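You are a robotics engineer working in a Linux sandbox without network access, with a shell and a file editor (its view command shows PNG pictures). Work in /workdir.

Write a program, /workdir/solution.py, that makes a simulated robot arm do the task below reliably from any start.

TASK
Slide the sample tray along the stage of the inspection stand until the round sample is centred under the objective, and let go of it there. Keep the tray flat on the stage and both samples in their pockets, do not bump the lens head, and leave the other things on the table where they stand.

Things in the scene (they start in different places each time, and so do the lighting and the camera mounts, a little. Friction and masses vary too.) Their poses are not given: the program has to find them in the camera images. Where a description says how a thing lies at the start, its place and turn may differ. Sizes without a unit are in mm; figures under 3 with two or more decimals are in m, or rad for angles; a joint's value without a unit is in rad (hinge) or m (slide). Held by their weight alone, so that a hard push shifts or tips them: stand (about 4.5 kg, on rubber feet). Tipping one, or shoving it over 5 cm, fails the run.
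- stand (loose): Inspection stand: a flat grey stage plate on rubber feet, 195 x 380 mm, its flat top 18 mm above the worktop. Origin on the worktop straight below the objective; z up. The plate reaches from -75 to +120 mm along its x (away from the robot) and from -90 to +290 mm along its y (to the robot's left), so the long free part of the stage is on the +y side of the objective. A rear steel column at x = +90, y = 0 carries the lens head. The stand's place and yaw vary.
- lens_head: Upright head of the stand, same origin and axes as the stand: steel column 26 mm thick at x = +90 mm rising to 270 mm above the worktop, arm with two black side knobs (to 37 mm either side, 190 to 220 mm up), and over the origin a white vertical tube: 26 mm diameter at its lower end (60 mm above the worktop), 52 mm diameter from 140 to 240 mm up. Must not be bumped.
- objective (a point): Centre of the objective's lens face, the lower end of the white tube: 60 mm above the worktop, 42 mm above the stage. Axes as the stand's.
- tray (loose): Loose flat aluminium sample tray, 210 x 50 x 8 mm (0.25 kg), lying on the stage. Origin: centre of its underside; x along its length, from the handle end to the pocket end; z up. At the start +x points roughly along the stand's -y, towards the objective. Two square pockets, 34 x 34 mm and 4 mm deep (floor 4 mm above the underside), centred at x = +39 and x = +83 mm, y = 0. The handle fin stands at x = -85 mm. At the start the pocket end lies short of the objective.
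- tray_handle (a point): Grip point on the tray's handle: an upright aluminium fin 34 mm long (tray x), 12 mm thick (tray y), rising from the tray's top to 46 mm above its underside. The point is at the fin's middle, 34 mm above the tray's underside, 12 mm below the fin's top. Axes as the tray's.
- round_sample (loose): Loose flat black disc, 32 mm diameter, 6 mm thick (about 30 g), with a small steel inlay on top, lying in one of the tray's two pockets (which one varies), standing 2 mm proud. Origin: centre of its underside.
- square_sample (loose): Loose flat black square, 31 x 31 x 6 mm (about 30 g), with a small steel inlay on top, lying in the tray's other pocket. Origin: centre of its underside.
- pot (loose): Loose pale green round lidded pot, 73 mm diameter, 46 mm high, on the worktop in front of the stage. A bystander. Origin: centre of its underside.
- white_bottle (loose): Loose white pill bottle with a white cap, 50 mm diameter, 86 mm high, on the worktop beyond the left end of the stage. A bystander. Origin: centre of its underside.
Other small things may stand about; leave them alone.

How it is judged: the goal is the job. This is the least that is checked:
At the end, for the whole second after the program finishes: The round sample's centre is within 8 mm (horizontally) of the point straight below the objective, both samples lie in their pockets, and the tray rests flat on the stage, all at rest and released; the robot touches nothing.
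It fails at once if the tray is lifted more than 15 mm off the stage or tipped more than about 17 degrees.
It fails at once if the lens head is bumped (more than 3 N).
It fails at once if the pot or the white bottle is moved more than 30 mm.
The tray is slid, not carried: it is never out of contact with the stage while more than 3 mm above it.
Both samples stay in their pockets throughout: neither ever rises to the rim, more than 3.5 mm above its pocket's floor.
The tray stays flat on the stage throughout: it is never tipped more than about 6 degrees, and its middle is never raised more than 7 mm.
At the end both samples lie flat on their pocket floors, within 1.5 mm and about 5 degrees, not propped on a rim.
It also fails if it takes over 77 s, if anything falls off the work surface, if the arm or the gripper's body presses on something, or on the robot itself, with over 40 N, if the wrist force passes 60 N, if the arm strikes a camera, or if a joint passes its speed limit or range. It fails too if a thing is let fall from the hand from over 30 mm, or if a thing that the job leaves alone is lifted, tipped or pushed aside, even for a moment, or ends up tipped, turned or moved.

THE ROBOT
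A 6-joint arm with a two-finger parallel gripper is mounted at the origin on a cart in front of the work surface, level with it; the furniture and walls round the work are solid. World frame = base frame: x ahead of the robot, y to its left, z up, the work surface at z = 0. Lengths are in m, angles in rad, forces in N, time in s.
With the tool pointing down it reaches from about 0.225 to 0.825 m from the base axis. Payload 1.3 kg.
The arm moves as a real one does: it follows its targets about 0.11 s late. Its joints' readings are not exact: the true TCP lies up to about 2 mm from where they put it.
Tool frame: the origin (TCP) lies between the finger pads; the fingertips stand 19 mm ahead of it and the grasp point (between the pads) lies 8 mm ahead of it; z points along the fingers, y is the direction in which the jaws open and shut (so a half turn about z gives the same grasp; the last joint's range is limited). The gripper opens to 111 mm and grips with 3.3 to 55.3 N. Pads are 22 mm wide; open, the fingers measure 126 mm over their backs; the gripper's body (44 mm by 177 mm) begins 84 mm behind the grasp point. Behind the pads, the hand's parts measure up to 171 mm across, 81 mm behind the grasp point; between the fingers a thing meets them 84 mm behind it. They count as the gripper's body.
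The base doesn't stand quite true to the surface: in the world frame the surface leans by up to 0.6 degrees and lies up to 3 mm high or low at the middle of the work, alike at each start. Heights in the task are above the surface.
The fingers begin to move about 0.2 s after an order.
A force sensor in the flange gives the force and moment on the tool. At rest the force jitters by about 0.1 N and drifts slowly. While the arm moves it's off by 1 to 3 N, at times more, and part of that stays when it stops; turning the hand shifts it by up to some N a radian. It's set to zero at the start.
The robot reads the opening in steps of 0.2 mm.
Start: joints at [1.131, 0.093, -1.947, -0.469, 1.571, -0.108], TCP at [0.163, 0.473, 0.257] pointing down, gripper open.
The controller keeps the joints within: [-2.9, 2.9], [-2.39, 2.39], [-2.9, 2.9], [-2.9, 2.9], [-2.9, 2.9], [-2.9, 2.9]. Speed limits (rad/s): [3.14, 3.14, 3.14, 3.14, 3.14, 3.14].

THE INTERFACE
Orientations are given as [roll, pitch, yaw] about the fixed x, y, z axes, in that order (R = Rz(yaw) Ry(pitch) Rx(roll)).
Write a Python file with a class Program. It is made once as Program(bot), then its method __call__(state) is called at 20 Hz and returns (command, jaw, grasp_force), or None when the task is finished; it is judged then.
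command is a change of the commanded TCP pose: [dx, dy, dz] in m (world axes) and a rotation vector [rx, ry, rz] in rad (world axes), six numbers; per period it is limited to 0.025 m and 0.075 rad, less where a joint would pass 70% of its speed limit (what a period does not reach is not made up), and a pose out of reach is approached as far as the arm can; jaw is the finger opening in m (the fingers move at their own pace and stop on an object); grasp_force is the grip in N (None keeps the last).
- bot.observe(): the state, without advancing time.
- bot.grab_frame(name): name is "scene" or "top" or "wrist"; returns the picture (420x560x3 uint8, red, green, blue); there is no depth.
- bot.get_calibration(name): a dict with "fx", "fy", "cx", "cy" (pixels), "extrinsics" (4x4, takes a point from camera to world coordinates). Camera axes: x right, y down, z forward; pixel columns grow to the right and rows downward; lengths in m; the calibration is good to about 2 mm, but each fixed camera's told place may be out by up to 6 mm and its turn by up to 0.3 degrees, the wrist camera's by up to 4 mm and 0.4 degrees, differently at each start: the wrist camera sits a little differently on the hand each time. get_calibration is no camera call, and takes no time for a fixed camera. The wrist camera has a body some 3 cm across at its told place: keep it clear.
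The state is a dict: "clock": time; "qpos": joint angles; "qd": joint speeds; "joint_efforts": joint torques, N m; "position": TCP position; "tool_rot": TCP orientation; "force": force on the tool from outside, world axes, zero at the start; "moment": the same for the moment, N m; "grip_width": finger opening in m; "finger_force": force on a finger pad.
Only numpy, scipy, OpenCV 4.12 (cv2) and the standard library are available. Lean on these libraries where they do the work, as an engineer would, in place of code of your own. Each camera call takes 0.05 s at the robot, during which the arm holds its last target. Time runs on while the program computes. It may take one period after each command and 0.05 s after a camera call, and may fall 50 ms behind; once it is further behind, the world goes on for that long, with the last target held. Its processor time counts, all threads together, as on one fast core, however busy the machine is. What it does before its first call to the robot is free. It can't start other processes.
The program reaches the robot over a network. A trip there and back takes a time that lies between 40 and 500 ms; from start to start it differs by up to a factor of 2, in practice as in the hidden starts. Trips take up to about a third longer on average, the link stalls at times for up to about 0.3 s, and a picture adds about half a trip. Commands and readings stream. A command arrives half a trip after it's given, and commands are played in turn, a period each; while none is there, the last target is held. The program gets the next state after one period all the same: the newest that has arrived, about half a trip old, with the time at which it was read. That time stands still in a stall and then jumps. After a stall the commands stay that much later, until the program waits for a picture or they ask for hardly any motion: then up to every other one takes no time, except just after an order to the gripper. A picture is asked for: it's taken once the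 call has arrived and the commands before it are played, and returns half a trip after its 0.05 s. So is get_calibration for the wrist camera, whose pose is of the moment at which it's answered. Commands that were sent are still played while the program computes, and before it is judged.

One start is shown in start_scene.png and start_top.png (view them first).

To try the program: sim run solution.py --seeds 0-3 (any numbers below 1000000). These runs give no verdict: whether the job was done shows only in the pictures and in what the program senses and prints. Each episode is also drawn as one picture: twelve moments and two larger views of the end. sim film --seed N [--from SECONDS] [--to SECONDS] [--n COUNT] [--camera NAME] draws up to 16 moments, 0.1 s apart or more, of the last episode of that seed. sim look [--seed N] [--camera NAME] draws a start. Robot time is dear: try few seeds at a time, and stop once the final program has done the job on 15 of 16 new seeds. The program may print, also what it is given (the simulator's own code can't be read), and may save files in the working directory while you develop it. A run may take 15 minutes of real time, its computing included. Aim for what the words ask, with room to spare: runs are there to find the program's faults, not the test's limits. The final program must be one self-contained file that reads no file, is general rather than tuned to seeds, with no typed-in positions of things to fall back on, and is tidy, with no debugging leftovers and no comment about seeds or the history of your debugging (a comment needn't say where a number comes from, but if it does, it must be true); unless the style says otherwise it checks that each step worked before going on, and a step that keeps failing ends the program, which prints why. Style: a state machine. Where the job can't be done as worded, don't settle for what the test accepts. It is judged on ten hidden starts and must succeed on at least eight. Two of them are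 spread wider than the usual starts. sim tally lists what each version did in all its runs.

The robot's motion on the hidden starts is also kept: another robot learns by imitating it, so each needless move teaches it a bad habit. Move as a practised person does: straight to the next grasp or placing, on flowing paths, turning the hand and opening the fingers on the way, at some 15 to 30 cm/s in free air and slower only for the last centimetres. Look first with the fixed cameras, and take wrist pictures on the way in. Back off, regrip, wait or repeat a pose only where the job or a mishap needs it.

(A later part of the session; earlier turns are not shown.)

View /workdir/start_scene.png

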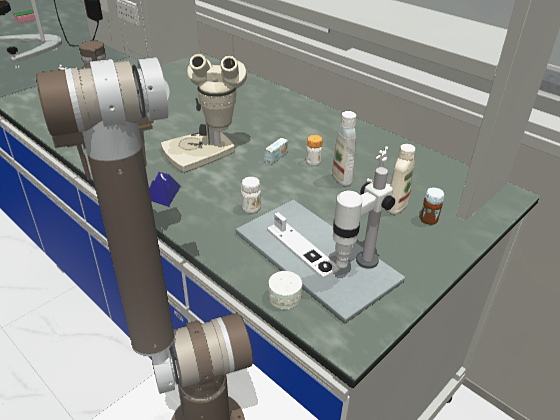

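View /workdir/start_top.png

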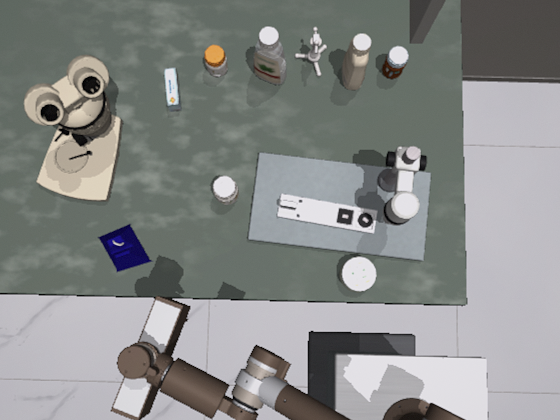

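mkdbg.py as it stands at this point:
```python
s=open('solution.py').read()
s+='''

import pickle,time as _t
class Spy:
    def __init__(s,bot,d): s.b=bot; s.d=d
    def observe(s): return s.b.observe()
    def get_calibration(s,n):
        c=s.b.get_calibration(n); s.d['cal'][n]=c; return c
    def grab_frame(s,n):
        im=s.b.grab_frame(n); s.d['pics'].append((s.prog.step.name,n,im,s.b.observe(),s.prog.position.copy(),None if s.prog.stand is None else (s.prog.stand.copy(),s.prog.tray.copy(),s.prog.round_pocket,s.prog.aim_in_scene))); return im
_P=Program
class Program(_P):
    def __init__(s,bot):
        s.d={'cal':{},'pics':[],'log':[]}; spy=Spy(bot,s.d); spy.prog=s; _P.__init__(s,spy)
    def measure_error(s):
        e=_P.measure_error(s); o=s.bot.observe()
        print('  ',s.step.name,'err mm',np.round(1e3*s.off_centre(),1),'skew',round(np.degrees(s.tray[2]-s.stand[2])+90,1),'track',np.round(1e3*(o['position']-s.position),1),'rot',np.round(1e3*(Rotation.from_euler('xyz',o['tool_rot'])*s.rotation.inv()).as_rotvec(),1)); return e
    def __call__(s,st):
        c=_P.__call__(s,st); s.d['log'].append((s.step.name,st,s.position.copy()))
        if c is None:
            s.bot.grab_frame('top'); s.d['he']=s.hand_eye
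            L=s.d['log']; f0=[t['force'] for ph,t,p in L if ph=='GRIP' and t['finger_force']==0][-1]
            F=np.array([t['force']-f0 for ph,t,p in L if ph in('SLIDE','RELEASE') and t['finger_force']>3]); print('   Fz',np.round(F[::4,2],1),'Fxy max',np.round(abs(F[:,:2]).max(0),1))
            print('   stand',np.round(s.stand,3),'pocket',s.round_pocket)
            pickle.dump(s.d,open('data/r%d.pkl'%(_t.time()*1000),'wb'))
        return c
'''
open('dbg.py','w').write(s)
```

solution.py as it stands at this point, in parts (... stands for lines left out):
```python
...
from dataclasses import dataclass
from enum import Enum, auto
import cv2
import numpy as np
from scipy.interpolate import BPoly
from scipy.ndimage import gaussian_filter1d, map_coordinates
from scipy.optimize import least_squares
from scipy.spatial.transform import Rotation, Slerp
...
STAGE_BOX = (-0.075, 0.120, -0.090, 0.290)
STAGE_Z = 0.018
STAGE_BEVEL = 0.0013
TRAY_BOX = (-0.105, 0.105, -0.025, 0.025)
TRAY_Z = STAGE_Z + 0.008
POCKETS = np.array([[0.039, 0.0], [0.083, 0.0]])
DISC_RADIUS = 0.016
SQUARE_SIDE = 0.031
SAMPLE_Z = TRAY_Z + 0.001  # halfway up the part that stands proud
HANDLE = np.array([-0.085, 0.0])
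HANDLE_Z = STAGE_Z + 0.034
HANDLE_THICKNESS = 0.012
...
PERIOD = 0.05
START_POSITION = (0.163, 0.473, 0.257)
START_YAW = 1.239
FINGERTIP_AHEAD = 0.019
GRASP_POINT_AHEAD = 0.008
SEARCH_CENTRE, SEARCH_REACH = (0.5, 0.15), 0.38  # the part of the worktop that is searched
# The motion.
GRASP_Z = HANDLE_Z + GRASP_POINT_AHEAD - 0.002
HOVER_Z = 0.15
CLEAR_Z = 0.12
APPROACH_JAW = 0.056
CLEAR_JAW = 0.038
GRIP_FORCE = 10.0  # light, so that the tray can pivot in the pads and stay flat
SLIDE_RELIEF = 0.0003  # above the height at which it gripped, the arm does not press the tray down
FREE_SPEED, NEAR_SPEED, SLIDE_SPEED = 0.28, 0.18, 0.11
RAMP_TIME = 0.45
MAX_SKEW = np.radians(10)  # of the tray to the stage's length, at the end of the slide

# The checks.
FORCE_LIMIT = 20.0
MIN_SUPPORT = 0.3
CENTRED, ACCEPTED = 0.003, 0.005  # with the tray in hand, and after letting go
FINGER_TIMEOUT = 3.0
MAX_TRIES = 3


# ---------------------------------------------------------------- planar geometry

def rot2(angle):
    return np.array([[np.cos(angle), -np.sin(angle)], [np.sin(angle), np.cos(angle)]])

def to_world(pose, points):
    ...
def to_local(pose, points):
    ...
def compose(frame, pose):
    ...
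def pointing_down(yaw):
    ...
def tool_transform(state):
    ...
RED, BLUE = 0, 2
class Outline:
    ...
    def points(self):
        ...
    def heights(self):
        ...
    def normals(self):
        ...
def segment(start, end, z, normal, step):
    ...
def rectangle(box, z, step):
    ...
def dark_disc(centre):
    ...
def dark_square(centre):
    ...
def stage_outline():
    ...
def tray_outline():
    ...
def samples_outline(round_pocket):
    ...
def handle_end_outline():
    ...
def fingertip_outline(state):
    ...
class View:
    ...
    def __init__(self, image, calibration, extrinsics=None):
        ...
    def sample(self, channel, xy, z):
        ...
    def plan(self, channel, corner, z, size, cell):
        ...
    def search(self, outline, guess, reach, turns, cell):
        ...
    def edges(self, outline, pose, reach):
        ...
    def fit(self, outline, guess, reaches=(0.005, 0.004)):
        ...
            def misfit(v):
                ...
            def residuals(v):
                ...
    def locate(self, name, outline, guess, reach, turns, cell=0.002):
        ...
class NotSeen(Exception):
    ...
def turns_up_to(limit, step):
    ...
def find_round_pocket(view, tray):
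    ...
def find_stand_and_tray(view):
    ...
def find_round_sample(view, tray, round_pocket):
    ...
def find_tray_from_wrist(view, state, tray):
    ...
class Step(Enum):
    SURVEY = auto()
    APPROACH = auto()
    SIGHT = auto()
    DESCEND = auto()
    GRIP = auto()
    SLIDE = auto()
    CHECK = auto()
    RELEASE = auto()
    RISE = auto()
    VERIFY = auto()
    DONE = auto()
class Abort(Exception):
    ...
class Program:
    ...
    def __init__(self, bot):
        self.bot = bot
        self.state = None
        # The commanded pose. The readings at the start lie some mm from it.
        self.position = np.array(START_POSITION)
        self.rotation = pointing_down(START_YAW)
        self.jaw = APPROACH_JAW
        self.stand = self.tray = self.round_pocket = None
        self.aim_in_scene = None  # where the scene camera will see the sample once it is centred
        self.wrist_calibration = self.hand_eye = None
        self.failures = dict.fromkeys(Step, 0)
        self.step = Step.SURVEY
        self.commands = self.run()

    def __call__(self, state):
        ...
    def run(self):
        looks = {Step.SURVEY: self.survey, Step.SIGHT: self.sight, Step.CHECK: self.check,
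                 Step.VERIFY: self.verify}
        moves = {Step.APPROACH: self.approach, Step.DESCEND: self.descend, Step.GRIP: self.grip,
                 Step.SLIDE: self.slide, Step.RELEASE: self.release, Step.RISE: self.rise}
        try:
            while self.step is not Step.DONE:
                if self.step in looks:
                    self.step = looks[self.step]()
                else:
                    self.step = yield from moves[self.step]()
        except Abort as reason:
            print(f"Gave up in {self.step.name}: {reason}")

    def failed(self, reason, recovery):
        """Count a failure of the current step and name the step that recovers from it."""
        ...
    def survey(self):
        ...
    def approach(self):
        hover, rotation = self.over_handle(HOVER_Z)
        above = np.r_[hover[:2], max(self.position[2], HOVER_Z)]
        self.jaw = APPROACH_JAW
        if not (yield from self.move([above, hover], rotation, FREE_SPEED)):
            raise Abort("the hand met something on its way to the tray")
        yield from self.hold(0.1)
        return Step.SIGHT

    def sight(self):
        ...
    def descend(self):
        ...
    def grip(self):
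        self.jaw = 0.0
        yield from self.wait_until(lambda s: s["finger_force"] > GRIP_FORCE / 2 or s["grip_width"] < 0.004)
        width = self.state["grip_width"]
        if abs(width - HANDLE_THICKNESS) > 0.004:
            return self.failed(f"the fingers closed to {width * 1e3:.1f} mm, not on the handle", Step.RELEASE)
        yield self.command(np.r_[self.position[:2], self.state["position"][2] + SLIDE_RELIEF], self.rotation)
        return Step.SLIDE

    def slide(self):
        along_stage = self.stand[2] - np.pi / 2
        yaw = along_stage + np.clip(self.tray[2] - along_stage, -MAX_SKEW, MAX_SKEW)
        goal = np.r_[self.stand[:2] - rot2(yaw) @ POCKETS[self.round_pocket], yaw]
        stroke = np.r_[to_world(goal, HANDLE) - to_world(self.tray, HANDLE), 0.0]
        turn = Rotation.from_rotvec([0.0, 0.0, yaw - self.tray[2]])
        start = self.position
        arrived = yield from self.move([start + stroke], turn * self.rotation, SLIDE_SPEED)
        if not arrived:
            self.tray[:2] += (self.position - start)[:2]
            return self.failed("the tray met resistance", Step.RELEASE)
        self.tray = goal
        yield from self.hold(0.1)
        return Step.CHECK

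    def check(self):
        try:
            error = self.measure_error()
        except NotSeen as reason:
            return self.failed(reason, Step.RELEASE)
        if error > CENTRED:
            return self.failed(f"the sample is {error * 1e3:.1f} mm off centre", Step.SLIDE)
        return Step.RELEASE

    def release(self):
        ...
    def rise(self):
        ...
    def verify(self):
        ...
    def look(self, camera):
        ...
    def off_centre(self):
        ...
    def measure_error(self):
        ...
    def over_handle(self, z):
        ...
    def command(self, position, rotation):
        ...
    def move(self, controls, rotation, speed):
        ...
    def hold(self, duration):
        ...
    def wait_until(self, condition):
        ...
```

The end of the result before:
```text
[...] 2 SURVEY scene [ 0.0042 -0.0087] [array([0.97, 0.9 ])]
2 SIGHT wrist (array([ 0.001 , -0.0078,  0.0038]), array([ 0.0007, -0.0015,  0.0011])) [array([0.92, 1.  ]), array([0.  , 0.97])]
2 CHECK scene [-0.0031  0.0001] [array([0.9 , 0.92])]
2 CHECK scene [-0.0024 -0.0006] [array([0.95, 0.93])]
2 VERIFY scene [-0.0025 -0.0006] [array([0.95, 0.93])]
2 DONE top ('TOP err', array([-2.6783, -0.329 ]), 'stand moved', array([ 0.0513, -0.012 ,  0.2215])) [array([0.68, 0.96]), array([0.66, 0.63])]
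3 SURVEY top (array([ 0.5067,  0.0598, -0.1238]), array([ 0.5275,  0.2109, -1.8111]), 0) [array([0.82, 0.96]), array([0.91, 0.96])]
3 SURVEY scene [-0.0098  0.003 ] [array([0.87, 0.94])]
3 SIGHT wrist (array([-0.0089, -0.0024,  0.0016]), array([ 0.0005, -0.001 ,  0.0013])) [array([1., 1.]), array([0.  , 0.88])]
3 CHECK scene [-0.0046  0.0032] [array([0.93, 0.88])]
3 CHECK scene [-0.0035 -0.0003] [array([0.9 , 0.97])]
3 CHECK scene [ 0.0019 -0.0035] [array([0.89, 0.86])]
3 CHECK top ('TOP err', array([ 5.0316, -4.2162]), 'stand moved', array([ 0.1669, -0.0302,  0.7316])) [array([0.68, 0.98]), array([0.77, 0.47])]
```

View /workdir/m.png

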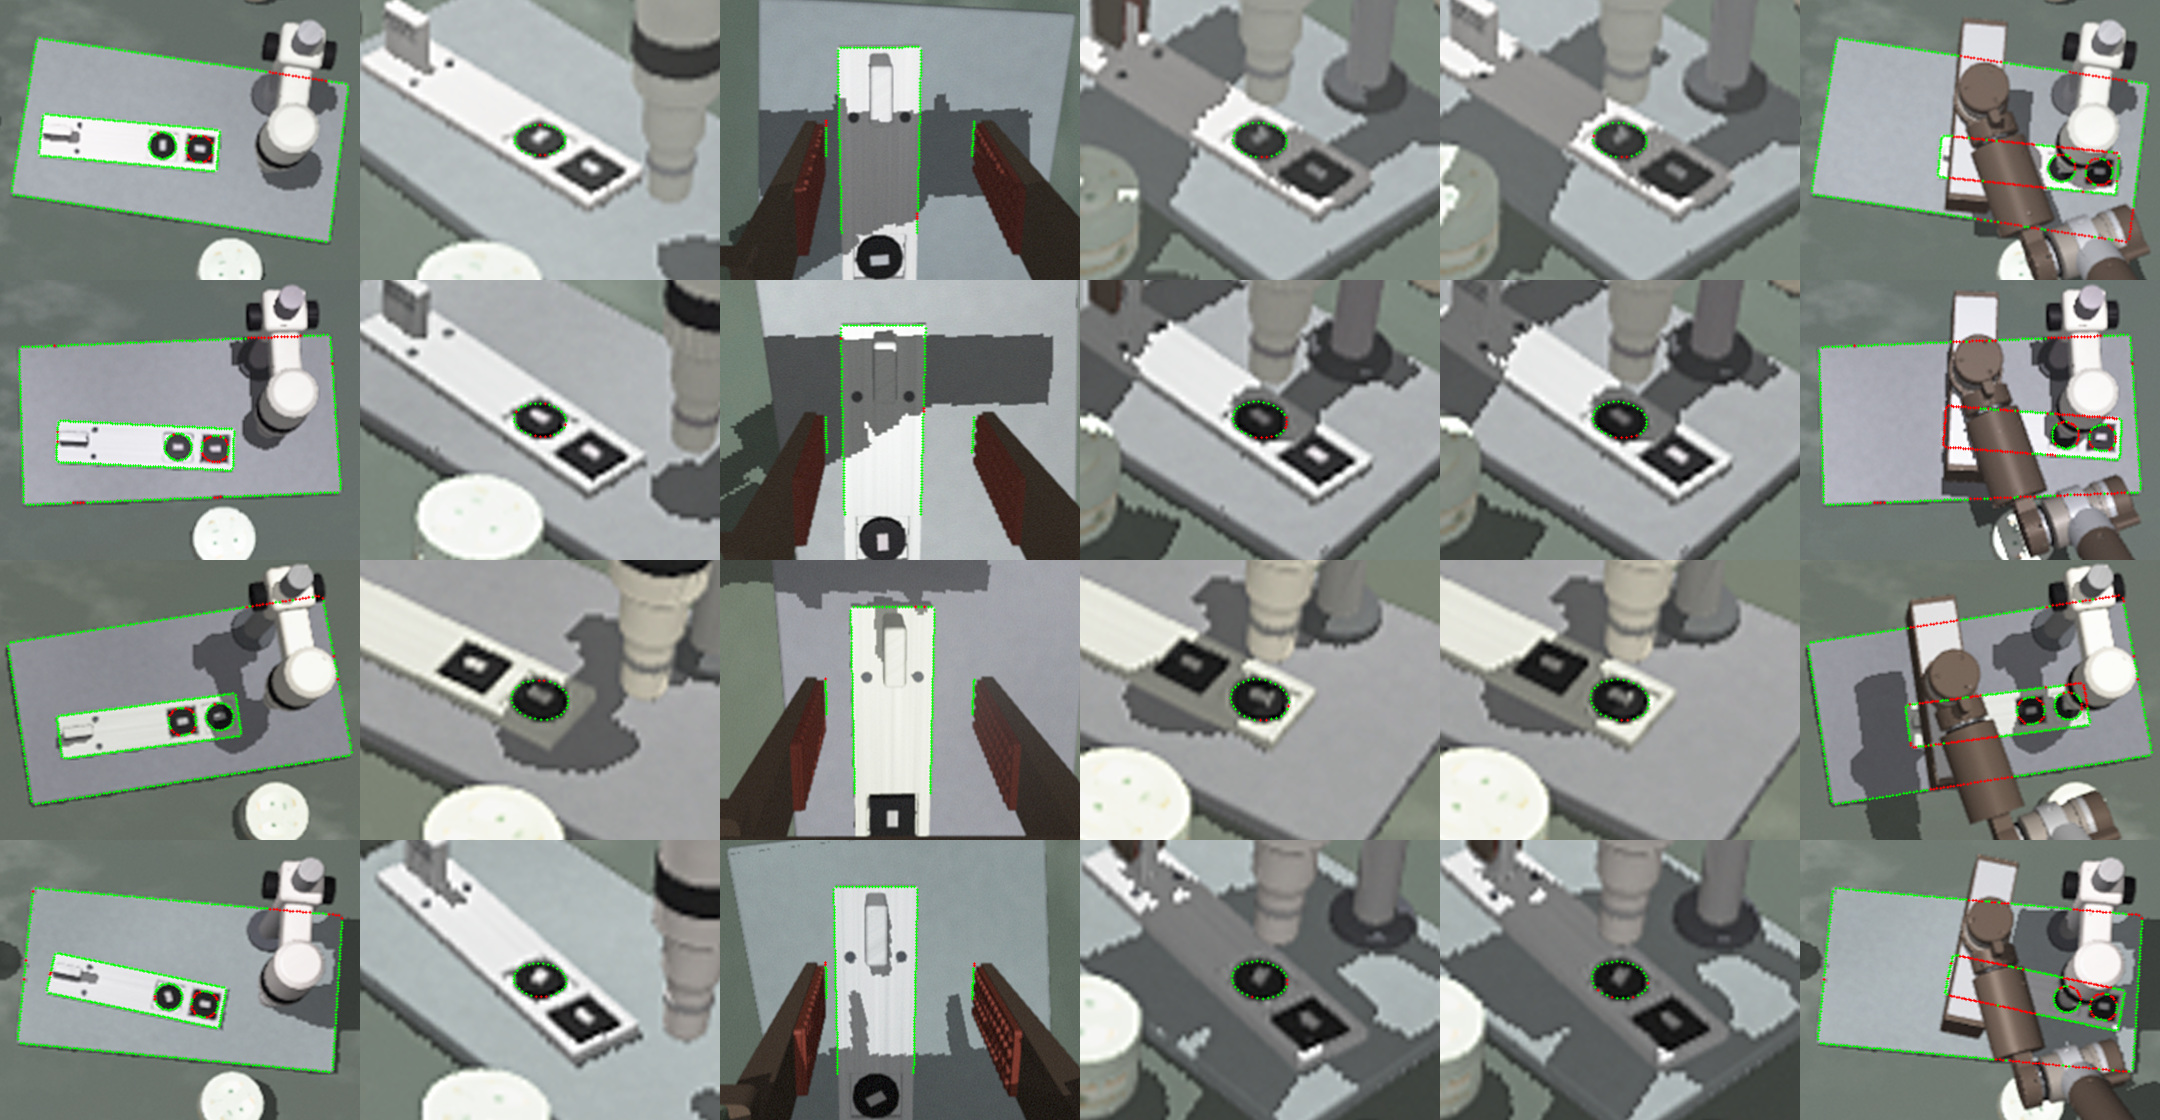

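```bash
cd /workdir; cat > kin.py <<'E'
import pickle,glob,numpy as np,sys
from scipy.optimize import least_squares
from scipy.spatial.transform import Rotation as R
np.set_printoptions(precision=1,suppress=True,linewidth=220)
F=sorted(glob.glob('data/r*')); D=[pickle.load(open(f,'rb')) for f in F]
S=[s for d in D for ph,s,p in d['log']][::5]
def rots(q):
    q=np.atleast_2d(q); Z=lambda a:R.from_rotvec(np.outer(a,[0,0,1])); Y=lambda a:R.from_rotvec(np.outer(a,[0,1,0]))
    r1=Z(q[:,0]); r2=r1*Y(q[:,1]); r3=r2*Y(-q[:,2]); r4=r3*Y(q[:,3]); r5=r4*Z(q[:,4]-np.pi/2)
    return r1,r2,r3,r4,r5
def A(q):
    r=rots(q); n=len(r[0])
    return np.stack([np.tile([0,0,1.],(n,1)),r[0].apply([0,1,0]),r[1].apply([0,0,1]),r[2].apply([0,0,1]),r[3].apply([0,0,1]),r[4].apply([1,0,0]),r[2].apply([1,0,0])],-1)
Q=np.array([s['qpos'] for s in S]);P=np.array([s['position'] for s in S])
x=np.linalg.lstsq(A(Q).reshape(-1,7),P.ravel(),rcond=None)[0]; print(x*1e3,np.abs(A(Q)@x-P).max()*1e3)
def ik(p,yaw,q0):
    def f(v):
        q=np.r_[v[:3],np.pi/2-v[1]+v[2],np.pi/2,0]; return (A(q)@x)[0]-p
    v=least_squares(f,q0[:3],xtol=1e-12,ftol=1e-12,gtol=1e-14).x
    return np.r_[v,np.pi/2-v[1]+v[2],np.pi/2,v[0]-yaw]
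for d in D[:4]:
    print()
    for step,cam,im,s,p,est in d['pics']:
        if est is None: continue
        print(step,1e3*(s['qpos']-ik(p,est[1][2]+np.pi,s['qpos'])),s['force'],100*s['moment'],s['joint_efforts'])
d=D[int(sys.argv[1])]; yaw=d['pics'][3][5][1][2]+np.pi
for ph,s,p in d['log']:
    if ph in('GRIP','SLIDE','RELEASE','RISE'):
        q=s['qpos']; print(ph[:4],'%.2f'%s['clock'],1e3*s['position'],1e3*p,'pitch,q5,yaw',1e3*np.array([q[1]-q[2]+q[3]-np.pi/2,q[4]-np.pi/2,q[0]-q[5]-yaw]),s['force'],np.round(100*s['moment']),s['joint_efforts'],round(s['finger_force']))
E
python3 kin.py 3
```

```text
[206.   53.7 410.6 337.3 158.2 204.8   0. ] 4.440892098500626e-13

SIGHT [-0.6 -2.4  1.9  1.1 -2.6 -0.3] [-1.6  0.1  0.1] [-0.6  5.8  0.9] [  0.  -10.3   5.5  -3.1  -0.1  -0.1]
CHECK [ 1.   3.5  3.1 -2.6  3.3  3. ] [-0.9  2.5  5.9] [33.2  7.1  0.1] [ -2.7 -18.8   1.7  -1.9  -0.4  -0.1]
VERIFY [-1.6 -1.2 -1.7  1.  -0.1 -0.3] [-1.7  0.2 -0.3] [-1.   5.6  0.6] [  1.6 -21.5  10.2  -1.2   0.1  -0.1]
DONE [-0.2 -1.3 -0.3  1.1 -0.1 -0.6] [-2.   0.  -0.6] [0.4 6.8 0.9] [  1.6 -21.8  10.3  -1.2   0.2  -0.1]

SIGHT [-3.3 -2.7  0.3  1.7  0.5 -0.3] [-0.6 -0.1  0.2] [-0.4 -0.2 -0.7] [ 1.7 -8.9  5.3 -3.1 -0.1 -0.1]
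CHECK [ 0.5  3.2  2.9 -0.5  4.7 13.8] [-0.4  2.1  5.7] [35.8 12.  -4. ] [ -2.8 -18.5   1.8  -1.9  -0.5  -0.2]
VERIFY [-1.1 -1.2 -1.8  0.8  0.  -0.3] [-0.5 -0.  -0.6] [-1.7  1.6  0.4] [  1.6 -21.4  10.2  -1.2   0.1  -0.1]
DONE [-0.1 -1.2 -0.3  1.   0.2 -0.6] [-0.5  0.  -0.4] [-1.6  2.2  1.5] [  1.6 -21.7  10.3  -1.2   0.1  -0.1]

SIGHT [-3.5 -2.8  0.2  2.2  0.3 -2.2] [1.5 1.7 0.4] [ 2.7  1.2 -2. ] [ 1.6 -5.6  4.6 -3.1  0.1  0.1]
CHECK [ 0.3  2.2  1.9  1.   3.5 13.7] [1.  3.8 6.3] [39.1 16.1 -4. ] [ -2.7 -15.6   1.3  -2.   -0.6  -0.2]
CHECK [ 0.7 -1.4 -6.1 -2.7  3.7 14.1] [-0.1  3.4  7.4] [35.5 34.2 -4.5] [ -2.9 -11.4   5.8  -0.4  -0.6  -0.2]
VERIFY [-1.3 -1.1 -0.6  1.6  1.  -0.4] [1.4 1.7 0.4] [ 0.9  0.1 -1.7] [  1.6 -17.9   9.4  -1.2  -0.1  -0.1]
DONE [-0.1 -1.6 -0.2  1.6  0.1 -0.4] [1.3 1.6 0.1] [ 0.5  0.1 -1. ] [  1.6 -17.9   9.4  -1.3  -0.1  -0.1]

SIGHT [-2.  -2.3  0.3  1.4  0.8 -0.3] [-0.1  0.  -0.1] [-2.9  2.1  0.4] [ 1.6 -9.1  5.3 -3.1 -0.1 -0.1]
CHECK [ 4.1  2.8  2.7 -0.4  5.4 17.3] [0.8 2.1 6.6] [38.8  0.9 -1.7] [ -2.8 -17.5   1.4  -1.8  -0.3  -0.2]
CHECK [ 4.3 -1.8 -6.4 -3.1  5.9 18.4] [-0.7  2.   6.5] [36.5 24.9 -7.2] [ -2.9 -11.9   6.4  -0.4  -0.3  -0.2]
CHECK [-0.8 -0.8 -2.2  2.   0.3  1.3] [-0.5  0.4 -0.4] [18.  18.4 -4. ] [-2.  -8.6  9.3 -1.5 -0.4 -0.2]
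CHECK [-1.1 -0.1 -0.6  2.4 -0.5 -0.3] [-0.5  0.  -1.3] [15.3 16.  -3.8] [-1.9 -9.   9.7 -3.  -0.4 -0.2]
GRIP 5.99 [543.4 292.  124.1] [538.6 291.   58. ] pitch,q5,yaw [-0.7 -0.1 -0.6] [0.  0.1 0.3] [-2. -0. -0.] [ 1.6 -8.4  4.7 -3.1 -0.1 -0. ] 0
GRIP 6.04 [542.4 292.  116. ] [538.6 291.   58. ] pitch,q5,yaw [-1.  -0.1 -0. ] [-0.3  0.8  1. ] [-1. -1.  2.] [ 1.6 -8.5  4.6 -3.  -0.1  0. ] 0
GRIP 6.07 [541.7 291.9 111.5] [538.6 291.   58. ] pitch,q5,yaw [-0.6 -0.1  0.3] [-0.8  0.   1.2] [ 1.  1. -1.] [ 1.6 -8.7  4.6 -3.1 -0.1  0. ] 0
GRIP 6.14 [539.9 291.7  97.6] [538.6 291.   58. ] pitch,q5,yaw [ 1.  -0.1  1.1] [-0.3 -0.  -0.1] [-2.  2.  1.] [ 1.6 -9.3  4.7 -3.2 -0.1  0. ] 0
GRIP 6.17 [539.2 291.7  91.5] [538.6 291.   58. ] pitch,q5,yaw [ 1.6 -0.1  1.5] [0.2 0.5 0.3] [-1.  1.  0.] [ 1.6 -9.5  4.7 -3.2 -0.1  0. ] 0
GRIP 6.24 [538.2 291.6  80.2] [538.6 291.   58. ] pitch,q5,yaw [ 2.6 -0.   2. ] [-0.2 -0.4 -0.3] [-2.  1. -0.] [  1.6 -10.    4.7  -3.3  -0.1   0. ] 0
GRIP 6.28 [537.8 291.6  75.2] [538.6 291.   58. ] pitch,q5,yaw [ 3.  -0.   2.3] [ 0.1 -1.2 -0.4] [-1.  1. -1.] [  1.6 -10.2   4.7  -3.3  -0.1   0. ] 0
GRIP 6.34 [537.3 291.5  67. ] [538.6 291.   58. ] pitch,q5,yaw [3.8 0.  2.5] [-0.1  0.7 -0.6] [-2.  1. -0.] [  1.5 -10.5   4.7  -3.3  -0.1   0. ] 0
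GRIP 6.38 [537.2 291.5  64. ] [538.6 291.   58. ] pitch,q5,yaw [3.8 0.1 2.5] [-0.1  0.5 -0.6] [-2. -0.  1.] [  1.3 -10.6   4.6  -3.3  -0.1   0. ] 0
GRIP 6.44 [537.4 291.5  60.3] [538.6 291.   58. ] pitch,q5,yaw [2.8 0.1 2.4] [ 0.1  0.2 -0. ] [-2.  0.  1.] [  1.1 -10.5   4.5  -3.3  -0.1   0.1] 0
GRIP 6.49 [537.6 291.7  59.1] [538.6 291.   58. ] pitch,q5,yaw [1.6 0.1 2.5] [-0.2 -0.1  0. ] [-0.  1.  0.] [  0.8 -10.2   4.3  -3.2  -0.1   0.1] 0
GRIP 6.53 [537.7 291.7  58.8] [538.6 291.   58. ] pitch,q5,yaw [0.9 0.1 2.6] [-0.2 -0.4 -0.2] [ 0. -0.  1.] [  0.7 -10.    4.3  -3.2  -0.1   0.1] 0
GRIP 6.59 [538.1 291.8  58.8] [538.6 291.   58. ] pitch,q5,yaw [-0.5  0.1  2.4] [-0.2 -0.1  0.2] [-1.  0. -1.] [ 0.4 -9.7  4.2 -3.1 -0.1  0.1] 0
GRIP 6.64 [538.1 291.9  58.9] [538.6 291.   58. ] pitch,q5,yaw [-0.8  0.1  2.5] [-0.3 -0.1  0.2] [-1.  1. -1.] [ 0.2 -9.6  4.2 -3.1 -0.1  0.1] 0
GRIP 6.69 [538.1 291.9  58.9] [538.6 291.   58. ] pitch,q5,yaw [-0.9  0.1  2.6] [-0.3 -0.1  0.1] [-1.  0. -0.] [-0.1 -9.7  4.1 -3.1 -0.1  0.1] 0
GRIP 6.74 [538.1 291.9  58.9] [538.6 291.   58. ] pitch,q5,yaw [-0.9  0.1  2.6] [-0.2 -0.1  0.2] [-1.  1.  0.] [-0.3 -9.6  4.1 -3.1 -0.1  0.2] 0
GRIP 6.78 [538.1 291.9  58.9] [538.6 291.   58. ] pitch,q5,yaw [-0.9  0.1  2.2] [-0.2 -0.3  0. ] [-1.  0. -1.] [-0.5 -9.6  4.1 -3.1 -0.2  0.1] 0
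GRIP 6.84 [538.1 291.9  58.9] [538.6 291.   58. ] pitch,q5,yaw [-0.9  0.1  2.3] [-0.2  0.1  0.2] [-0.  1. -0.] [-0.7 -9.5  4.  -3.1 -0.1  0.1] 0
GRIP 6.89 [538.6 291.5  59. ] [538.6 291.   58. ] pitch,q5,yaw [-1.6 -2.6  2.9] [1.2 0.3 0.1] [  4. -12.   0.] [-1.  -9.4  4.  -3.  -0.1  0.1] 0
GRIP 6.93 [538.4 291.5  59.1] [538.6 291.   59.4] pitch,q5,yaw [-1.4 -1.2  9.3] [-0.2 -0.4  0.7] [-4. 11.  3.] [-1.1 -9.2  3.9 -3.  -0.1  0.1] 10
SLID 6.99 [538.5 291.5  59.1] [538.6 291.   59.4] pitch,q5,yaw [-1.4 -0.3  7.8] [-0.1 -0.3  0.8] [-1.  7.  6.] [-1.3 -9.1  3.9 -2.9 -0.1  0.2] 10
SLID 7.03 [538.5 291.5  59.1] [538.6 290.6  59.4] pitch,q5,yaw [-1.5 -0.5  7.1] [ 0.3 -0.   1.2] [-5.  8.  6.] [-1.4 -9.   3.9 -2.9 -0.1  0.2] 10
SLID 7.09 [538.5 291.5  59.1] [538.5 289.6  59.4] pitch,q5,yaw [-1.5 -0.8  6. ] [ 0.2 -0.2  0.9] [-2.  6.  8.] [-1.6 -8.8  3.8 -2.9 -0.1  0.2] 10
SLID 7.13 [538.6 291.4  59.1] [538.3 287.9  59.4] pitch,q5,yaw [-1.6 -0.9  4.9] [ 0.3 -0.3  1. ] [-2.  4.  8.] [-1.8 -8.7  3.7 -2.8 -0.1  0.2] 10
SLID 7.19 [538.6 291.4  59.1] [538.  285.2  59.4] pitch,q5,yaw [-1.7 -1.   4.4] [ 0.5 -0.1  0.9] [-2.  3.  7.] [-1.9 -8.6  3.7 -2.8 -0.1  0.2] 10
SLID 7.23 [538.6 291.4  59.1] [537.7 281.6  59.4] pitch,q5,yaw [-1.6 -1.   4.1] [ 0.1 -0.2  0.9] [-2.  2.  8.] [-2.  -8.5  3.6 -2.7 -0.1  0.2] 10
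SLID 7.29 [538.6 291.4  59.1] [537.2 277.1  59.4] pitch,q5,yaw [-1.7 -0.9  3.2] [ 0.1 -0.   0.9] [-2.  1.  7.] [-1.7 -8.3  3.5 -2.7 -0.1  0.2] 10
SLID 7.33 [538.6 291.4  59.1] [536.7 272.1  59.4] pitch,q5,yaw [-1.6 -0.4  2.9] [0.2 0.3 0.6] [-1. -0.  6.] [-1.8 -8.2  3.5 -2.6 -0.1  0.2] 10
SLID 7.38 [538.7 291.3  59.1] [536.1 266.8  59.4] pitch,q5,yaw [-1.6  0.1  1.8] [0.4 0.2 0.6] [-0.  1.  6.] [-1.7 -8.1  3.4 -2.6 -0.1  0.2] 10
SLID 7.42 [538.7 291.3  59.1] [535.6 261.4  59.4] pitch,q5,yaw [-1.7  0.5  1.7] [0.2 0.  1.3] [-4.  7.  6.] [-1.7 -9.1  3.4 -2.5 -0.1  0.2] 10
SLID 7.47 [538.8 291.3  59. ] [535.1 256.   59.4] pitch,q5,yaw [-1.8  0.9  1.1] [-0.2 -0.   2.2] [-6. 12.  8.] [-1.7 -8.9  3.3 -2.5 -0.1  0.2] 10
SLID 7.53 [538.8 291.3  59. ] [534.5 250.6  59.4] pitch,q5,yaw [-1.8  1.3  0.9] [ 0. -0.  2.] [-5.  9.  6.] [ -1.7 -12.    3.5  -1.6  -0.1   0.2] 10
SLID 7.59 [538.8 291.2  59. ] [534.  245.2  59.4] pitch,q5,yaw [-1.8  1.4  0.7] [-0.1  0.2  2. ] [-5.  9.  6.] [ -1.8 -12.8   3.4  -1.   -0.1   0.2] 10
SLID 7.62 [538.9 291.2  59. ] [533.4 239.8  59.4] pitch,q5,yaw [-1.8  1.6  0.5] [0.  0.4 1.8] [0. 6. 7.] [ -1.8 -13.4   3.5  -1.   -0.2   0.2] 10
SLID 7.67 [538.8 291.2  59.1] [532.9 234.4  59.4] pitch,q5,yaw [-2.   1.6  0.5] [0.9 0.9 2. ] [  7. -10.   6.] [ -1.8 -14.6   3.1  -0.8  -0.2   0.1] 10
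SLID 7.73 [538.5 291.   59. ] [532.3 229.   59.4] pitch,q5,yaw [-2.2  1.4  1.1] [1.4 0.8 3.7] [ 11. -16.   6.] [ -1.8 -18.2   2.4  -1.   -0.2  -0.1] 10
SLID 7.79 [537.9 290.7  59. ] [531.8 223.6  59.4] pitch,q5,yaw [-2.2  3.9  3.8] [1.4 3.  6.2] [ 34. -19.   5.] [ -3.6 -19.7   1.2  -1.6  -0.3  -0.1] 10
SLID 7.84 [537.3 288.5  58.9] [531.2 218.3  59.4] pitch,q5,yaw [-1.6  5.2  2.9] [-0.2  1.7  6.4] [41.  4.  0.] [ -3.7 -18.8   1.5  -1.6  -0.3  -0.1] 10
SLID 7.88 [537.1 286.4  59. ] [530.7 212.9  59.4] pitch,q5,yaw [-1.6  5.6  0.6] [0.2 2.3 7.1] [42.  4. -2.] [ -3.5 -18.9   1.4  -1.6  -0.3  -0.1] 10
SLID 7.92 [536.7 283.   59. ] [530.1 207.5  59.4] pitch,q5,yaw [-1.6  5.4 -3.5] [0.4 2.2 7.1] [40.  3. -0.] [ -3.4 -18.8   1.5  -1.6  -0.3  -0.1] 10
SLID 7.97 [536.2 277.5  58.9] [529.6 202.1  59.4] pitch,q5,yaw [ -1.5   5.2 -10.2] [0.2 2.3 7.4] [37.  3.  1.] [ -3.3 -18.7   1.5  -1.6  -0.3  -0.1] 10
SLID 8.03 [535.6 271.5  58.9] [529.  196.7  59.4] pitch,q5,yaw [ -1.3   5.8 -12.3] [0.1 2.9 7.3] [43.  9. -3.] [ -3.1 -18.5   1.5  -1.7  -0.3  -0.2] 10
SLID 8.09 [535.  265.2  58.9] [528.5 191.7  59.4] pitch,q5,yaw [ -1.2   5.6 -12.2] [0.1 2.7 8.1] [39.  4. -2.] [ -3.1 -18.4   1.5  -1.7  -0.3  -0.1] 10
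SLID 8.12 [534.7 261.5  58.9] [528.1 187.3  59.4] pitch,q5,yaw [ -1.1   5.5 -12.5] [0.6 2.6 7.9] [39.  5. -3.] [ -3.  -18.4   1.5  -1.7  -0.3  -0.1] 10
SLID 8.19 [534.1 254.3  58.9] [527.7 183.7  59.4] pitch,q5,yaw [ -1.    5.5 -12.5] [0.9 2.1 7.1] [38.  6. -2.] [ -3.  -18.3   1.5  -1.7  -0.3  -0.1] 10
SLID 8.23 [533.6 249.8  58.9] [527.4 181.   59.4] pitch,q5,yaw [ -0.9   5.5 -12.6] [0.1 2.3 7.2] [40.  7. -2.] [ -3.  -18.2   1.5  -1.7  -0.3  -0.2] 10
SLID 8.28 [533.1 244.3  58.9] [527.2 179.2  59.4] pitch,q5,yaw [ -0.9   5.6 -12.6] [0.  2.3 7. ] [40.  7. -1.] [ -3.  -18.1   1.5  -1.7  -0.3  -0.1] 10
SLID 8.32 [532.7 239.8  58.9] [527.1 178.2  59.4] pitch,q5,yaw [ -0.8   5.5 -12.6] [0.4 2.4 6.9] [39.  9. -3.] [ -3.  -18.1   1.5  -1.7  -0.3  -0.2] 10
SLID 8.38 [532.1 233.5  58.9] [527.1 177.9  59.4] pitch,q5,yaw [ -0.8   5.6 -12.6] [0.6 2.3 7.1] [38.  6. -3.] [ -3.  -18.    1.5  -1.7  -0.3  -0.1] 10
SLID 8.43 [531.5 228.1  58.9] [527.1 177.8  59.4] pitch,q5,yaw [ -0.7   5.5 -12.6] [0.9 1.8 6.6] [38.  6. -2.] [ -3.  -17.9   1.5  -1.7  -0.3  -0.1] 10
SLID 8.49 [530.9 221.8  58.8] [527.1 177.8  59.4] pitch,q5,yaw [ -0.6   5.5 -12.6] [1.  1.4 6.5] [39.  6. -4.] [ -3.  -17.9   1.5  -1.7  -0.3  -0.1] 10
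SLID 8.53 [530.5 217.3  58.8] [527.1 177.8  59.4] pitch,q5,yaw [ -0.5   5.5 -12.6] [0.9 2.6 7.1] [39.  6. -1.] [ -3.  -17.8   1.5  -1.8  -0.3  -0.1] 10
SLID 8.58 [530.  211.9  58.8] [527.1 177.8  59.4] pitch,q5,yaw [ -0.5   5.5 -12.7] [0.6 1.9 5.9] [38.  7. -3.] [ -3.  -17.8   1.5  -1.8  -0.3  -0.2] 10
SLID 9.42 [527.1 181.3  58.8] [527.3 177.7  59.4] pitch,q5,yaw [ -0.3   5.3 -13.2] [0.5 2.1 6.5] [38.  2. -2.] [ -2.8 -17.5   1.4  -1.8  -0.3  -0.2] 10
SLID 9.47 [527.1 181.3  58.8] [527.6 177.5  59.4] pitch,q5,yaw [ -0.3   5.4 -13.2] [0.6 2.3 6.6] [38.  0. -2.] [ -2.8 -17.5   1.4  -1.8  -0.3  -0.1] 10
SLID 9.51 [527.1 181.3  58.8] [528.3 177.   59.4] pitch,q5,yaw [ -0.2   5.4 -13.2] [0.8 2.2 6.7] [38.  1. -3.] [ -2.8 -17.5   1.4  -1.8  -0.3  -0.2] 10
SLID 9.57 [527.1 181.3  58.8] [529.4 176.2  59.4] pitch,q5,yaw [ -0.3   5.4 -13.2] [0.7 2.4 6.7] [37.  2. -2.] [ -2.8 -17.5   1.4  -1.8  -0.3  -0.2] 10
SLID 9.62 [527.1 181.3  58.8] [530.4 175.5  59.4] pitch,q5,yaw [ -0.3   5.4 -13.2] [0.5 2.1 6.8] [40.  0. -3.] [ -2.8 -17.5   1.4  -1.8  -0.3  -0.2] 10
SLID 9.68 [527.1 181.3  58.8] [531.1 175.   59.4] pitch,q5,yaw [ -0.3   5.4 -13.2] [0.5 2.5 6.7] [38. -0. -3.] [ -2.8 -17.5   1.4  -1.8  -0.3  -0.2] 10
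SLID 9.72 [527.1 181.3  58.8] [531.5 174.7  59.4] pitch,q5,yaw [ -0.3   5.3 -13.2] [0.8 2.3 6.8] [37.  1. -2.] [ -2.8 -17.5   1.4  -1.8  -0.3  -0.2] 10
SLID 9.77 [527.1 181.3  58.8] [531.7 174.6  59.4] pitch,q5,yaw [ -0.3   5.3 -13.2] [0.8 2.4 6.6] [38. -1. -4.] [ -2.8 -17.5   1.4  -1.8  -0.3  -0.2] 10
SLID 9.82 [527.1 181.3  58.8] [531.7 174.6  59.4] pitch,q5,yaw [ -0.3   5.3 -13.2] [0.5 2.4 6.4] [38.  1. -3.] [ -2.8 -17.5   1.4  -1.8  -0.3  -0.2] 10
SLID 9.87 [527.1 181.3  58.8] [531.7 174.6  59.4] pitch,q5,yaw [ -0.3   5.4 -13.2] [0.6 2.3 6.7] [39.  1. -2.] [ -2.8 -17.4   1.4  -1.8  -0.3  -0.2] 10
SLID 9.93 [527.1 181.3  58.8] [531.7 174.6  59.4] pitch,q5,yaw [ -0.2   5.3 -13.2] [0.6 2.2 6.6] [38.  2. -1.] [ -2.8 -17.5   1.4  -1.8  -0.3  -0.2] 10
SLID 9.96 [527.1 181.3  58.8] [531.7 174.6  59.4] pitch,q5,yaw [ -0.3   5.3 -13.2] [0.6 2.2 6.5] [38.  1. -2.] [ -2.9 -17.4   1.5  -1.7  -0.3  -0.2] 10
SLID 10.82 [528.5 177.6  58.8] [531.8 174.6  59.4] pitch,q5,yaw [  1.4   5.9 -14.1] [-0.5  1.7  6.6] [36. 23. -7.] [ -2.9 -11.9   6.4  -0.4  -0.3  -0.2] 10
SLID 10.88 [528.5 177.6  58.8] [532.1 174.7  59.4] pitch,q5,yaw [  1.4   5.8 -14.1] [-0.7  1.7  6.5] [35. 22. -6.] [ -2.9 -11.9   6.5  -0.4  -0.3  -0.2] 10
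SLID 10.93 [528.5 177.6  58.8] [532.6 174.7  59.4] pitch,q5,yaw [  1.4   5.9 -14.1] [-0.6  1.7  6.7] [37. 23. -7.] [ -2.9 -11.9   6.4  -0.4  -0.3  -0.2] 10
SLID 10.97 [528.4 177.6  58.8] [533.4 174.8  59.4] pitch,q5,yaw [  1.5   5.9 -14.1] [-0.8  1.9  6.6] [35. 23. -8.] [ -2.9 -11.9   6.4  -0.4  -0.3  -0.2] 10
SLID 11.03 [528.4 177.6  58.8] [534.2 174.9  59.4] pitch,q5,yaw [  1.4   5.8 -14.1] [-0.6  1.9  6.7] [35. 23. -8.] [ -2.9 -11.9   6.4  -0.4  -0.3  -0.2] 10
SLID 11.07 [528.5 177.6  58.8] [534.7 174.9  59.4] pitch,q5,yaw [  1.4   5.9 -14. ] [-0.8  1.7  6.6] [34. 22. -6.] [ -2.9 -11.9   6.5  -0.4  -0.3  -0.2] 10
SLID 11.12 [528.4 177.6  58.8] [535.  174.9  59.4] pitch,q5,yaw [  1.5   5.9 -14.1] [-0.7  1.8  6.6] [34. 23. -9.] [ -2.9 -11.9   6.5  -0.4  -0.3  -0.2] 10
SLID 11.18 [528.4 177.6  58.8] [535.1 174.9  59.4] pitch,q5,yaw [  1.5   5.9 -14.1] [-0.7  1.7  6.6] [35. 22. -9.] [ -2.9 -11.9   6.5  -0.4  -0.3  -0.2] 10
SLID 11.22 [528.4 177.6  58.8] [535.1 174.9  59.4] pitch,q5,yaw [  1.5   5.9 -14.1] [-0.5  1.7  6.5] [35. 23. -8.] [ -2.9 -11.9   6.5  -0.4  -0.3  -0.2] 10
SLID 11.28 [528.5 177.6  58.8] [535.1 174.9  59.4] pitch,q5,yaw [  1.4   5.8 -14. ] [-0.7  1.9  6.8] [36. 24. -8.] [ -2.9 -11.9   6.4  -0.4  -0.3  -0.2] 10
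SLID 11.32 [528.4 177.6  58.8] [535.1 174.9  59.4] pitch,q5,yaw [  1.4   5.9 -14. ] [-0.6  1.9  6.7] [36. 23. -7.] [ -2.9 -11.9   6.5  -0.4  -0.3  -0.2] 10
```

```bash
cd /workdir; cp dbg.py exp.py; cat >> exp.py <<'E'

_Q=Program
class Program(_Q):
    def slide(s):
        np.set_printoptions(precision=1,suppress=True,linewidth=200)
        stroke=np.r_[-s.off_centre(),0]
        home=s.position.copy(); home[2]=GRASP_Z
        def rep(tag,f0):
            st=s.state
            print(tag,'err',1e3*(st['position']-s.position),'F',st['force']-f0,'rot',1e3*(Rotation.from_euler('xyz',st['tool_rot'])*s.rotation.inv()).as_rotvec())
        for a,m,b in ((0.6,0.3,0),(1.0,0.5,0),(1.0,0,0),(1.5,0,0),(1.0,0.3,-0.3)):
            s.jaw=0.03; yield from s.hold(0.4)
            yield from s.move([home+[0,0,0.04]],s.rotation,0.18)
            yield from s.move([home],s.rotation,0.18)
            s.jaw=0; yield from s.wait_until(lambda t:t['grip_width']<0.025); f0=s.state['force']
            yield from s.wait_until(lambda t:t['finger_force']>5)
            rep('\n%g %g %g grip'%(a,m,b),f0); z=s.state['position'][2]; n=len(s.d['log'])
            p=np.r_[s.position[:2],z]; up=np.array([0,0,1e-3])
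            yield s.command(p+a*up,s.rotation)
            yield from s.move([p+stroke/2+m*up,p+stroke+b*up],s.rotation,SLIDE_SPEED)
            yield from s.hold(0.8); rep('   end',f0)
            L=[t for _,t,_ in s.d['log'][n+8::3]]
            print('   z ',np.array([1e3*(t['position'][2]-z) for t in L]));print('   Fz',np.array([t['force'][2]-f0[2] for t in L]));print('   Mx',np.array([100*t['moment'][0] for t in L]))
            yield from s.move([np.r_[home[:2],z]+up],s.rotation,0.15); yield from s.hold(0.3)
        return Step.DONE
E
sed -i 's/^            L=s.d\[.log.\]; f0=.*/            return None/' exp.py; sim run exp.py --seeds 2
```

```text
seed 2: ran (41.59 s, 0.3 s of it while the program computed)
  peaks (forces smoothed over 0.04 s; joint_speed as a share of its limit): {'wrist_N': 6.92, 'joint_speed': 0.21}
  printed:
    
    0.6 0.3 0 grip err [ 0.2 -0.1  1.1] F [ 0.1 -0.4  0.5] rot [ 1.  -0.8  2.6]
       end err [ 0.6  2.3 -0.3] F [1.  1.9 6.2] rot [  4.6  -0.2 -13.1]
       z  [ 0.  -0.1 -0.1 -0.1 -0.1 -0.2 -0.2 -0.2 -0.2 -0.3 -0.3 -0.3 -0.3]
       Fz [1.2 2.7 2.5 5.9 6.  6.1 7.  6.3 6.9 6.  6.7 6.1 6.4]
       Mx [ 0.3 -3.8 -2.5 40.8 39.  39.  37.8 38.1 38.7 38.4 36.6 36.3 38.5]
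    
    1 0.5 0 grip err [ 0.1 -0.   1.1] F [-0.6 -0.4  0.8] rot [ 1.8 -0.3 -1.5]
       end err [ 0.2  2.3 -0.3] F [0.7 1.7 5.8] rot [2.8 0.1 4. ]
       z  [-0.1 -0.1 -0.1 -0.1 -0.1 -0.2 -0.2 -0.2 -0.2 -0.2 -0.3 -0.3 -0.3]
       Fz [2.  2.5 2.5 5.5 5.1 5.1 5.3 4.2 6.  5.4 5.7 6.  5.8]
       Mx [-1.4  3.   9.5 42.4 35.7 33.7 33.  34.5 33.8 31.3 31.1 31.2 33.3]
    
    1 0 0 grip err [-0.1  0.3  1. ] F [-0.5 -0.2 -0.4] rot [2.5 0.4 0. ]
       end err [ 0.5  1.5 -0.3] F [0.3 2.1 5.7] rot [ 1.9 -0.2  2.3]
       z  [-0.  -0.  -0.  -0.1 -0.1 -0.1 -0.2 -0.2 -0.2 -0.2 -0.3 -0.3 -0.3]
       Fz [1.3 1.6 1.5 5.2 5.5 5.4 6.2 5.5 5.7 6.5 5.7 6.2 5.8]
       Mx [10.5 11.8 18.5 40.8 35.6 33.  35.4 34.9 35.1 32.8 30.5 32.8 33.8]
    
    1.5 0 0 grip err [ 0.1 -0.   1. ] F [-0.8  0.5  0.4] rot [ 1.8 -0.4 -1.2]
       end err [-0.6 -0.7 -0.1] F [-0.3  0.5 -1.6] rot [-1.6  1.6 -0. ]
       z  [-0.1 -0.1 -0.  -0.1 -0.1 -0.1 -0.1 -0.1 -0.2 -0.2 -0.2 -0.2 -0.2]
       Fz [ 1.5  2.1  1.8  3.9  2.5  1.8  2.   0.6 -0.2  0.2  0.1 -1.  -1.5]
       Mx [-2.9  3.7 17.  35.6 36.3 31.7 30.2 28.9 26.8 22.  18.4 19.7 18.4]
    
    1 0.3 -0.3 grip err [ 0.  -0.   0.9] F [-1.3 -0.4  2.6] rot [ 1.6 -0.3 -3. ]
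       end err [0.6 1.8 0. ] F [0.4 2.1 6. ] rot [ 2.6 -0.9  2.7]
       z  [ 0.  -0.1 -0.  -0.1 -0.1 -0.2 -0.1 -0.2 -0.2 -0.2 -0.3 -0.3 -0.3]
       Fz [0.5 1.9 1.7 5.1 5.  6.4 6.3 5.3 5.9 6.1 6.5 6.1 6.1]
       Mx [ 6.8  1.1  9.4 38.8 33.3 33.  32.9 33.6 32.  32.3 29.6 31.1 32. ]
seed 2 drawn, picture: /workdir/pics/film_12_2.png
1 run
```

```bash
cd /workdir; python3 - <<'E'
s=open('solution.py').read()
def sub(a,b,new):
    global s
    i=s.index(a); j=s.index(b,i); s=s[:i]+new+s[j:]
def rep(a,b):
    global s
    assert s.count(a)==1,a
    s=s.replace(a,b)
sub("SLIDE_RELIEF =","FREE_SPEED","""# Joint friction makes the hand sag as a stroke sets off, which would press the tray down. So the
# stroke's height, relative to the height of the grip, starts high and fades to a light touch.
STROKE_RELIEF = (0.0018, 0.0, -0.0002)
""")
rep("""        yield self.command(np.r_[self.position[:2], self.state["position"][2] + SLIDE_RELIEF], self.rotation)\n""","""        self.grip_z = self.state["position"][2]\n""")
sub("        stroke = np.r_[to_world(goal","        self.tray = goal","""        stroke = to_world(goal, HANDLE) - to_world(self.tray, HANDLE)
        turn = Rotation.from_rotvec([0.0, 0.0, yaw - self.tray[2]])
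        start, *controls = np.c_[self.position[:2] + np.outer([0, 0.5, 1], stroke),
                                 np.add(self.grip_z, STROKE_RELIEF)]
        yield self.command(start, self.rotation)
        if not (yield from self.move(controls, turn * self.rotation, SLIDE_SPEED)):
            self.tray[:2] += (self.state["position"] - start)[:2]
            return self.failed("the tray met resistance", Step.RELEASE)
""")
rep("        self.wrist_calibration = self.hand_eye = None\n","        self.wrist_calibration = self.hand_eye = None\n        self.grip_z = None\n        self.nudges = 0\n")
sub("        if error > CENTRED:","        return Step.RELEASE\n\n    def release","""        if error > CENTRED and self.nudges < MAX_NUDGES:
            self.nudges += 1
            print(f"CHECK: the sample is {error * 1e3:.1f} mm off centre; nudging it")
            return Step.SLIDE
""")
rep("MAX_TRIES = 3\n","MAX_NUDGES = 2  # per grip\nMAX_TRIES = 3  # per step\n")
rep("""        self.grip_z = self.state["position"][2]\n""","""        self.grip_z, self.nudges = self.state["position"][2], 0\n""")
rep("CENTRED, ACCEPTED = 0.003, 0.005","CENTRED, ACCEPTED = 0.004, 0.005")
rep("""            print(f"Gave up in {self.step.name}: {reason}")\n""","""            print(f"Gave up in {self.step.name}: {reason}")
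            if self.jaw == 0.0:
                yield from self.release()
""")
open('solution.py','w').write(s)
s=open('mkdbg.py').read()
rep("            print('   stand'","""            print('   z ',np.round(1e3*(np.array([t['position'][2] for ph,t,p in L if ph in('SLIDE','RELEASE') and t['finger_force']>3])-s.grip_z)[::4],1))
            print('   stand'""")
open('mkdbg.py','w').write(s)
E
python3 mkdbg.py; rm data/r*; sim run dbg.py --seeds 1-5
```

```text
seed 1: ran (13.57 s, 0.23 s of it while the program computed)
  peaks (forces smoothed over 0.04 s; joint_speed as a share of its limit): {'wrist_N': 3.92, 'joint_speed': 0.3}
  printed:
       CHECK err mm [-1.7 -1.3] skew -1.2 track [-0.6 -0.7 -0.1] rot [-1.5  1.5 -0.6]
       VERIFY err mm [-1.  -1.5] skew -1.2 track [-0.3 -0.5  0.3] rot [-0.1  0.2 -0.1]
    Done: the round sample is 1.8 mm from the objective's axis.
       Fz [ 0.9  0.8  1.1  1.   3.3  3.8 -0.6 -1.  -1.4 -1.7] Fxy max [1.2 1.9]
       z  [ 0.  -0.1 -0.  -0.1 -0.1 -0.2 -0.3 -0.3 -0.2 -0.2]
       stand [0.459 0.033 0.134] pocket 1
seed 2: ran (14.04 s, 0.3 s of it while the program computed)
  peaks (forces smoothed over 0.04 s; joint_speed as a share of its limit): {'wrist_N': 4.81, 'joint_speed': 0.21}
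  printed:
       CHECK err mm [-3.1 -1.4] skew -6.6 track [-0.5 -0.5  0. ] rot [-1.3  1.1 -0. ]
       VERIFY err mm [-3.1 -1.3] skew -6.6 track [-0.5 -0.4  0.2] rot [-0.1  0.6  0.1]
    Done: the round sample is 3.3 mm from the objective's axis.
       Fz [ 0.6  0.8  0.4  1.9  3.6  3.7  3.4  1.5  1.1 -1.2 -1.4 -1.9] Fxy max [1.8 2.6]
       z  [ 0.  -0.  -0.  -0.1 -0.1 -0.1 -0.1 -0.2 -0.2 -0.2 -0.1 -0.1]
       stand [ 0.498  0.057 -0.124] pocket 0
seed 3: ran (12.79 s, 0.25 s of it while the program computed)
  peaks (forces smoothed over 0.04 s; joint_speed as a share of its limit): {'wrist_N': 4.49, 'joint_speed': 0.22}
  printed:
       CHECK err mm [-2.  -1.9] skew -5.2 track [-0.5 -0.7 -0.1] rot [-1.8  1.2 -0.2]
       VERIFY err mm [-2.  -1.9] skew -5.2 track [-0.5 -0.5  0.1] rot [-0.2  0.8  0.2]
    Done: the round sample is 2.8 mm from the objective's axis.
       Fz [ 0.3  1.1  0.6  1.4  3.9  2.3  1.4  1.  -1.4 -2.  -2.2] Fxy max [0.8 2.4]
       z  [ 0.  -0.1 -0.1 -0.1 -0.1 -0.2 -0.2 -0.3 -0.3 -0.3 -0.3]
       stand [0.527 0.105 0.027] pocket 0
seed 4: ran (14.12 s, 0.33 s of it while the program computed)
  peaks (forces smoothed over 0.04 s; joint_speed as a share of its limit): {'wrist_N': 5.32, 'joint_speed': 0.33}
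  printed:
       CHECK err mm [-2.3 -1.1] skew -4.3 track [-0.4 -0.6 -0. ] rot [-0.5  1.2 -0.8]
       VERIFY err mm [-1.8 -0.9] skew -4.3 track [-0.4 -0.3  0.2] rot [-0.5  0.5  0.3]
    Done: the round sample is 2.0 mm from the objective's axis.
       Fz [-0.1 -0.2 -0.1 -0.4  2.   4.3  2.9  2.6  2.4  2.1] Fxy max [1.1 2.8]
       z  [ 0.   0.  -0.   0.  -0.1 -0.1 -0.2 -0.2 -0.2 -0.1]
       stand [ 0.546  0.097 -0.131] pocket 1
seed 5: ran (12.57 s, 0.35 s of it while the program computed)
  peaks (forces smoothed over 0.04 s; joint_speed as a share of its limit): {'wrist_N': 4.39, 'joint_speed': 0.22}
  printed:
       CHECK err mm [-1.9 -0.3] skew -6.6 track [-0.5 -0.5 -0. ] rot [-1.1  1.3 -0. ]
       VERIFY err mm [-1.9 -0.3] skew -6.6 track [-0.6 -0.7 -0. ] rot [ 0.2  1.2 -0.1]
    Done: the round sample is 1.9 mm from the objective's axis.
       Fz [ 0.7  0.3  0.5  1.9  2.5  2.9  1.9  0.6 -0.8 -1.1 -1.3] Fxy max [1.6 3.3]
       z  [ 0.  -0.  -0.  -0.1 -0.1 -0.2 -0.2 -0.2 -0.2 -0.2 -0.2]
       stand [ 0.518  0.032 -0.068] pocket 0
seed 1 drawn, picture: /workdir/pics/film_17_1.png
seed 2 drawn, picture: /workdir/pics/film_17_2.png
seed 3 drawn, picture: /workdir/pics/film_17_3.png
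seed 4 drawn, picture: /workdir/pics/film_17_4.png
seed 5 drawn, picture: /workdir/pics/film_17_5.png
5 run
```

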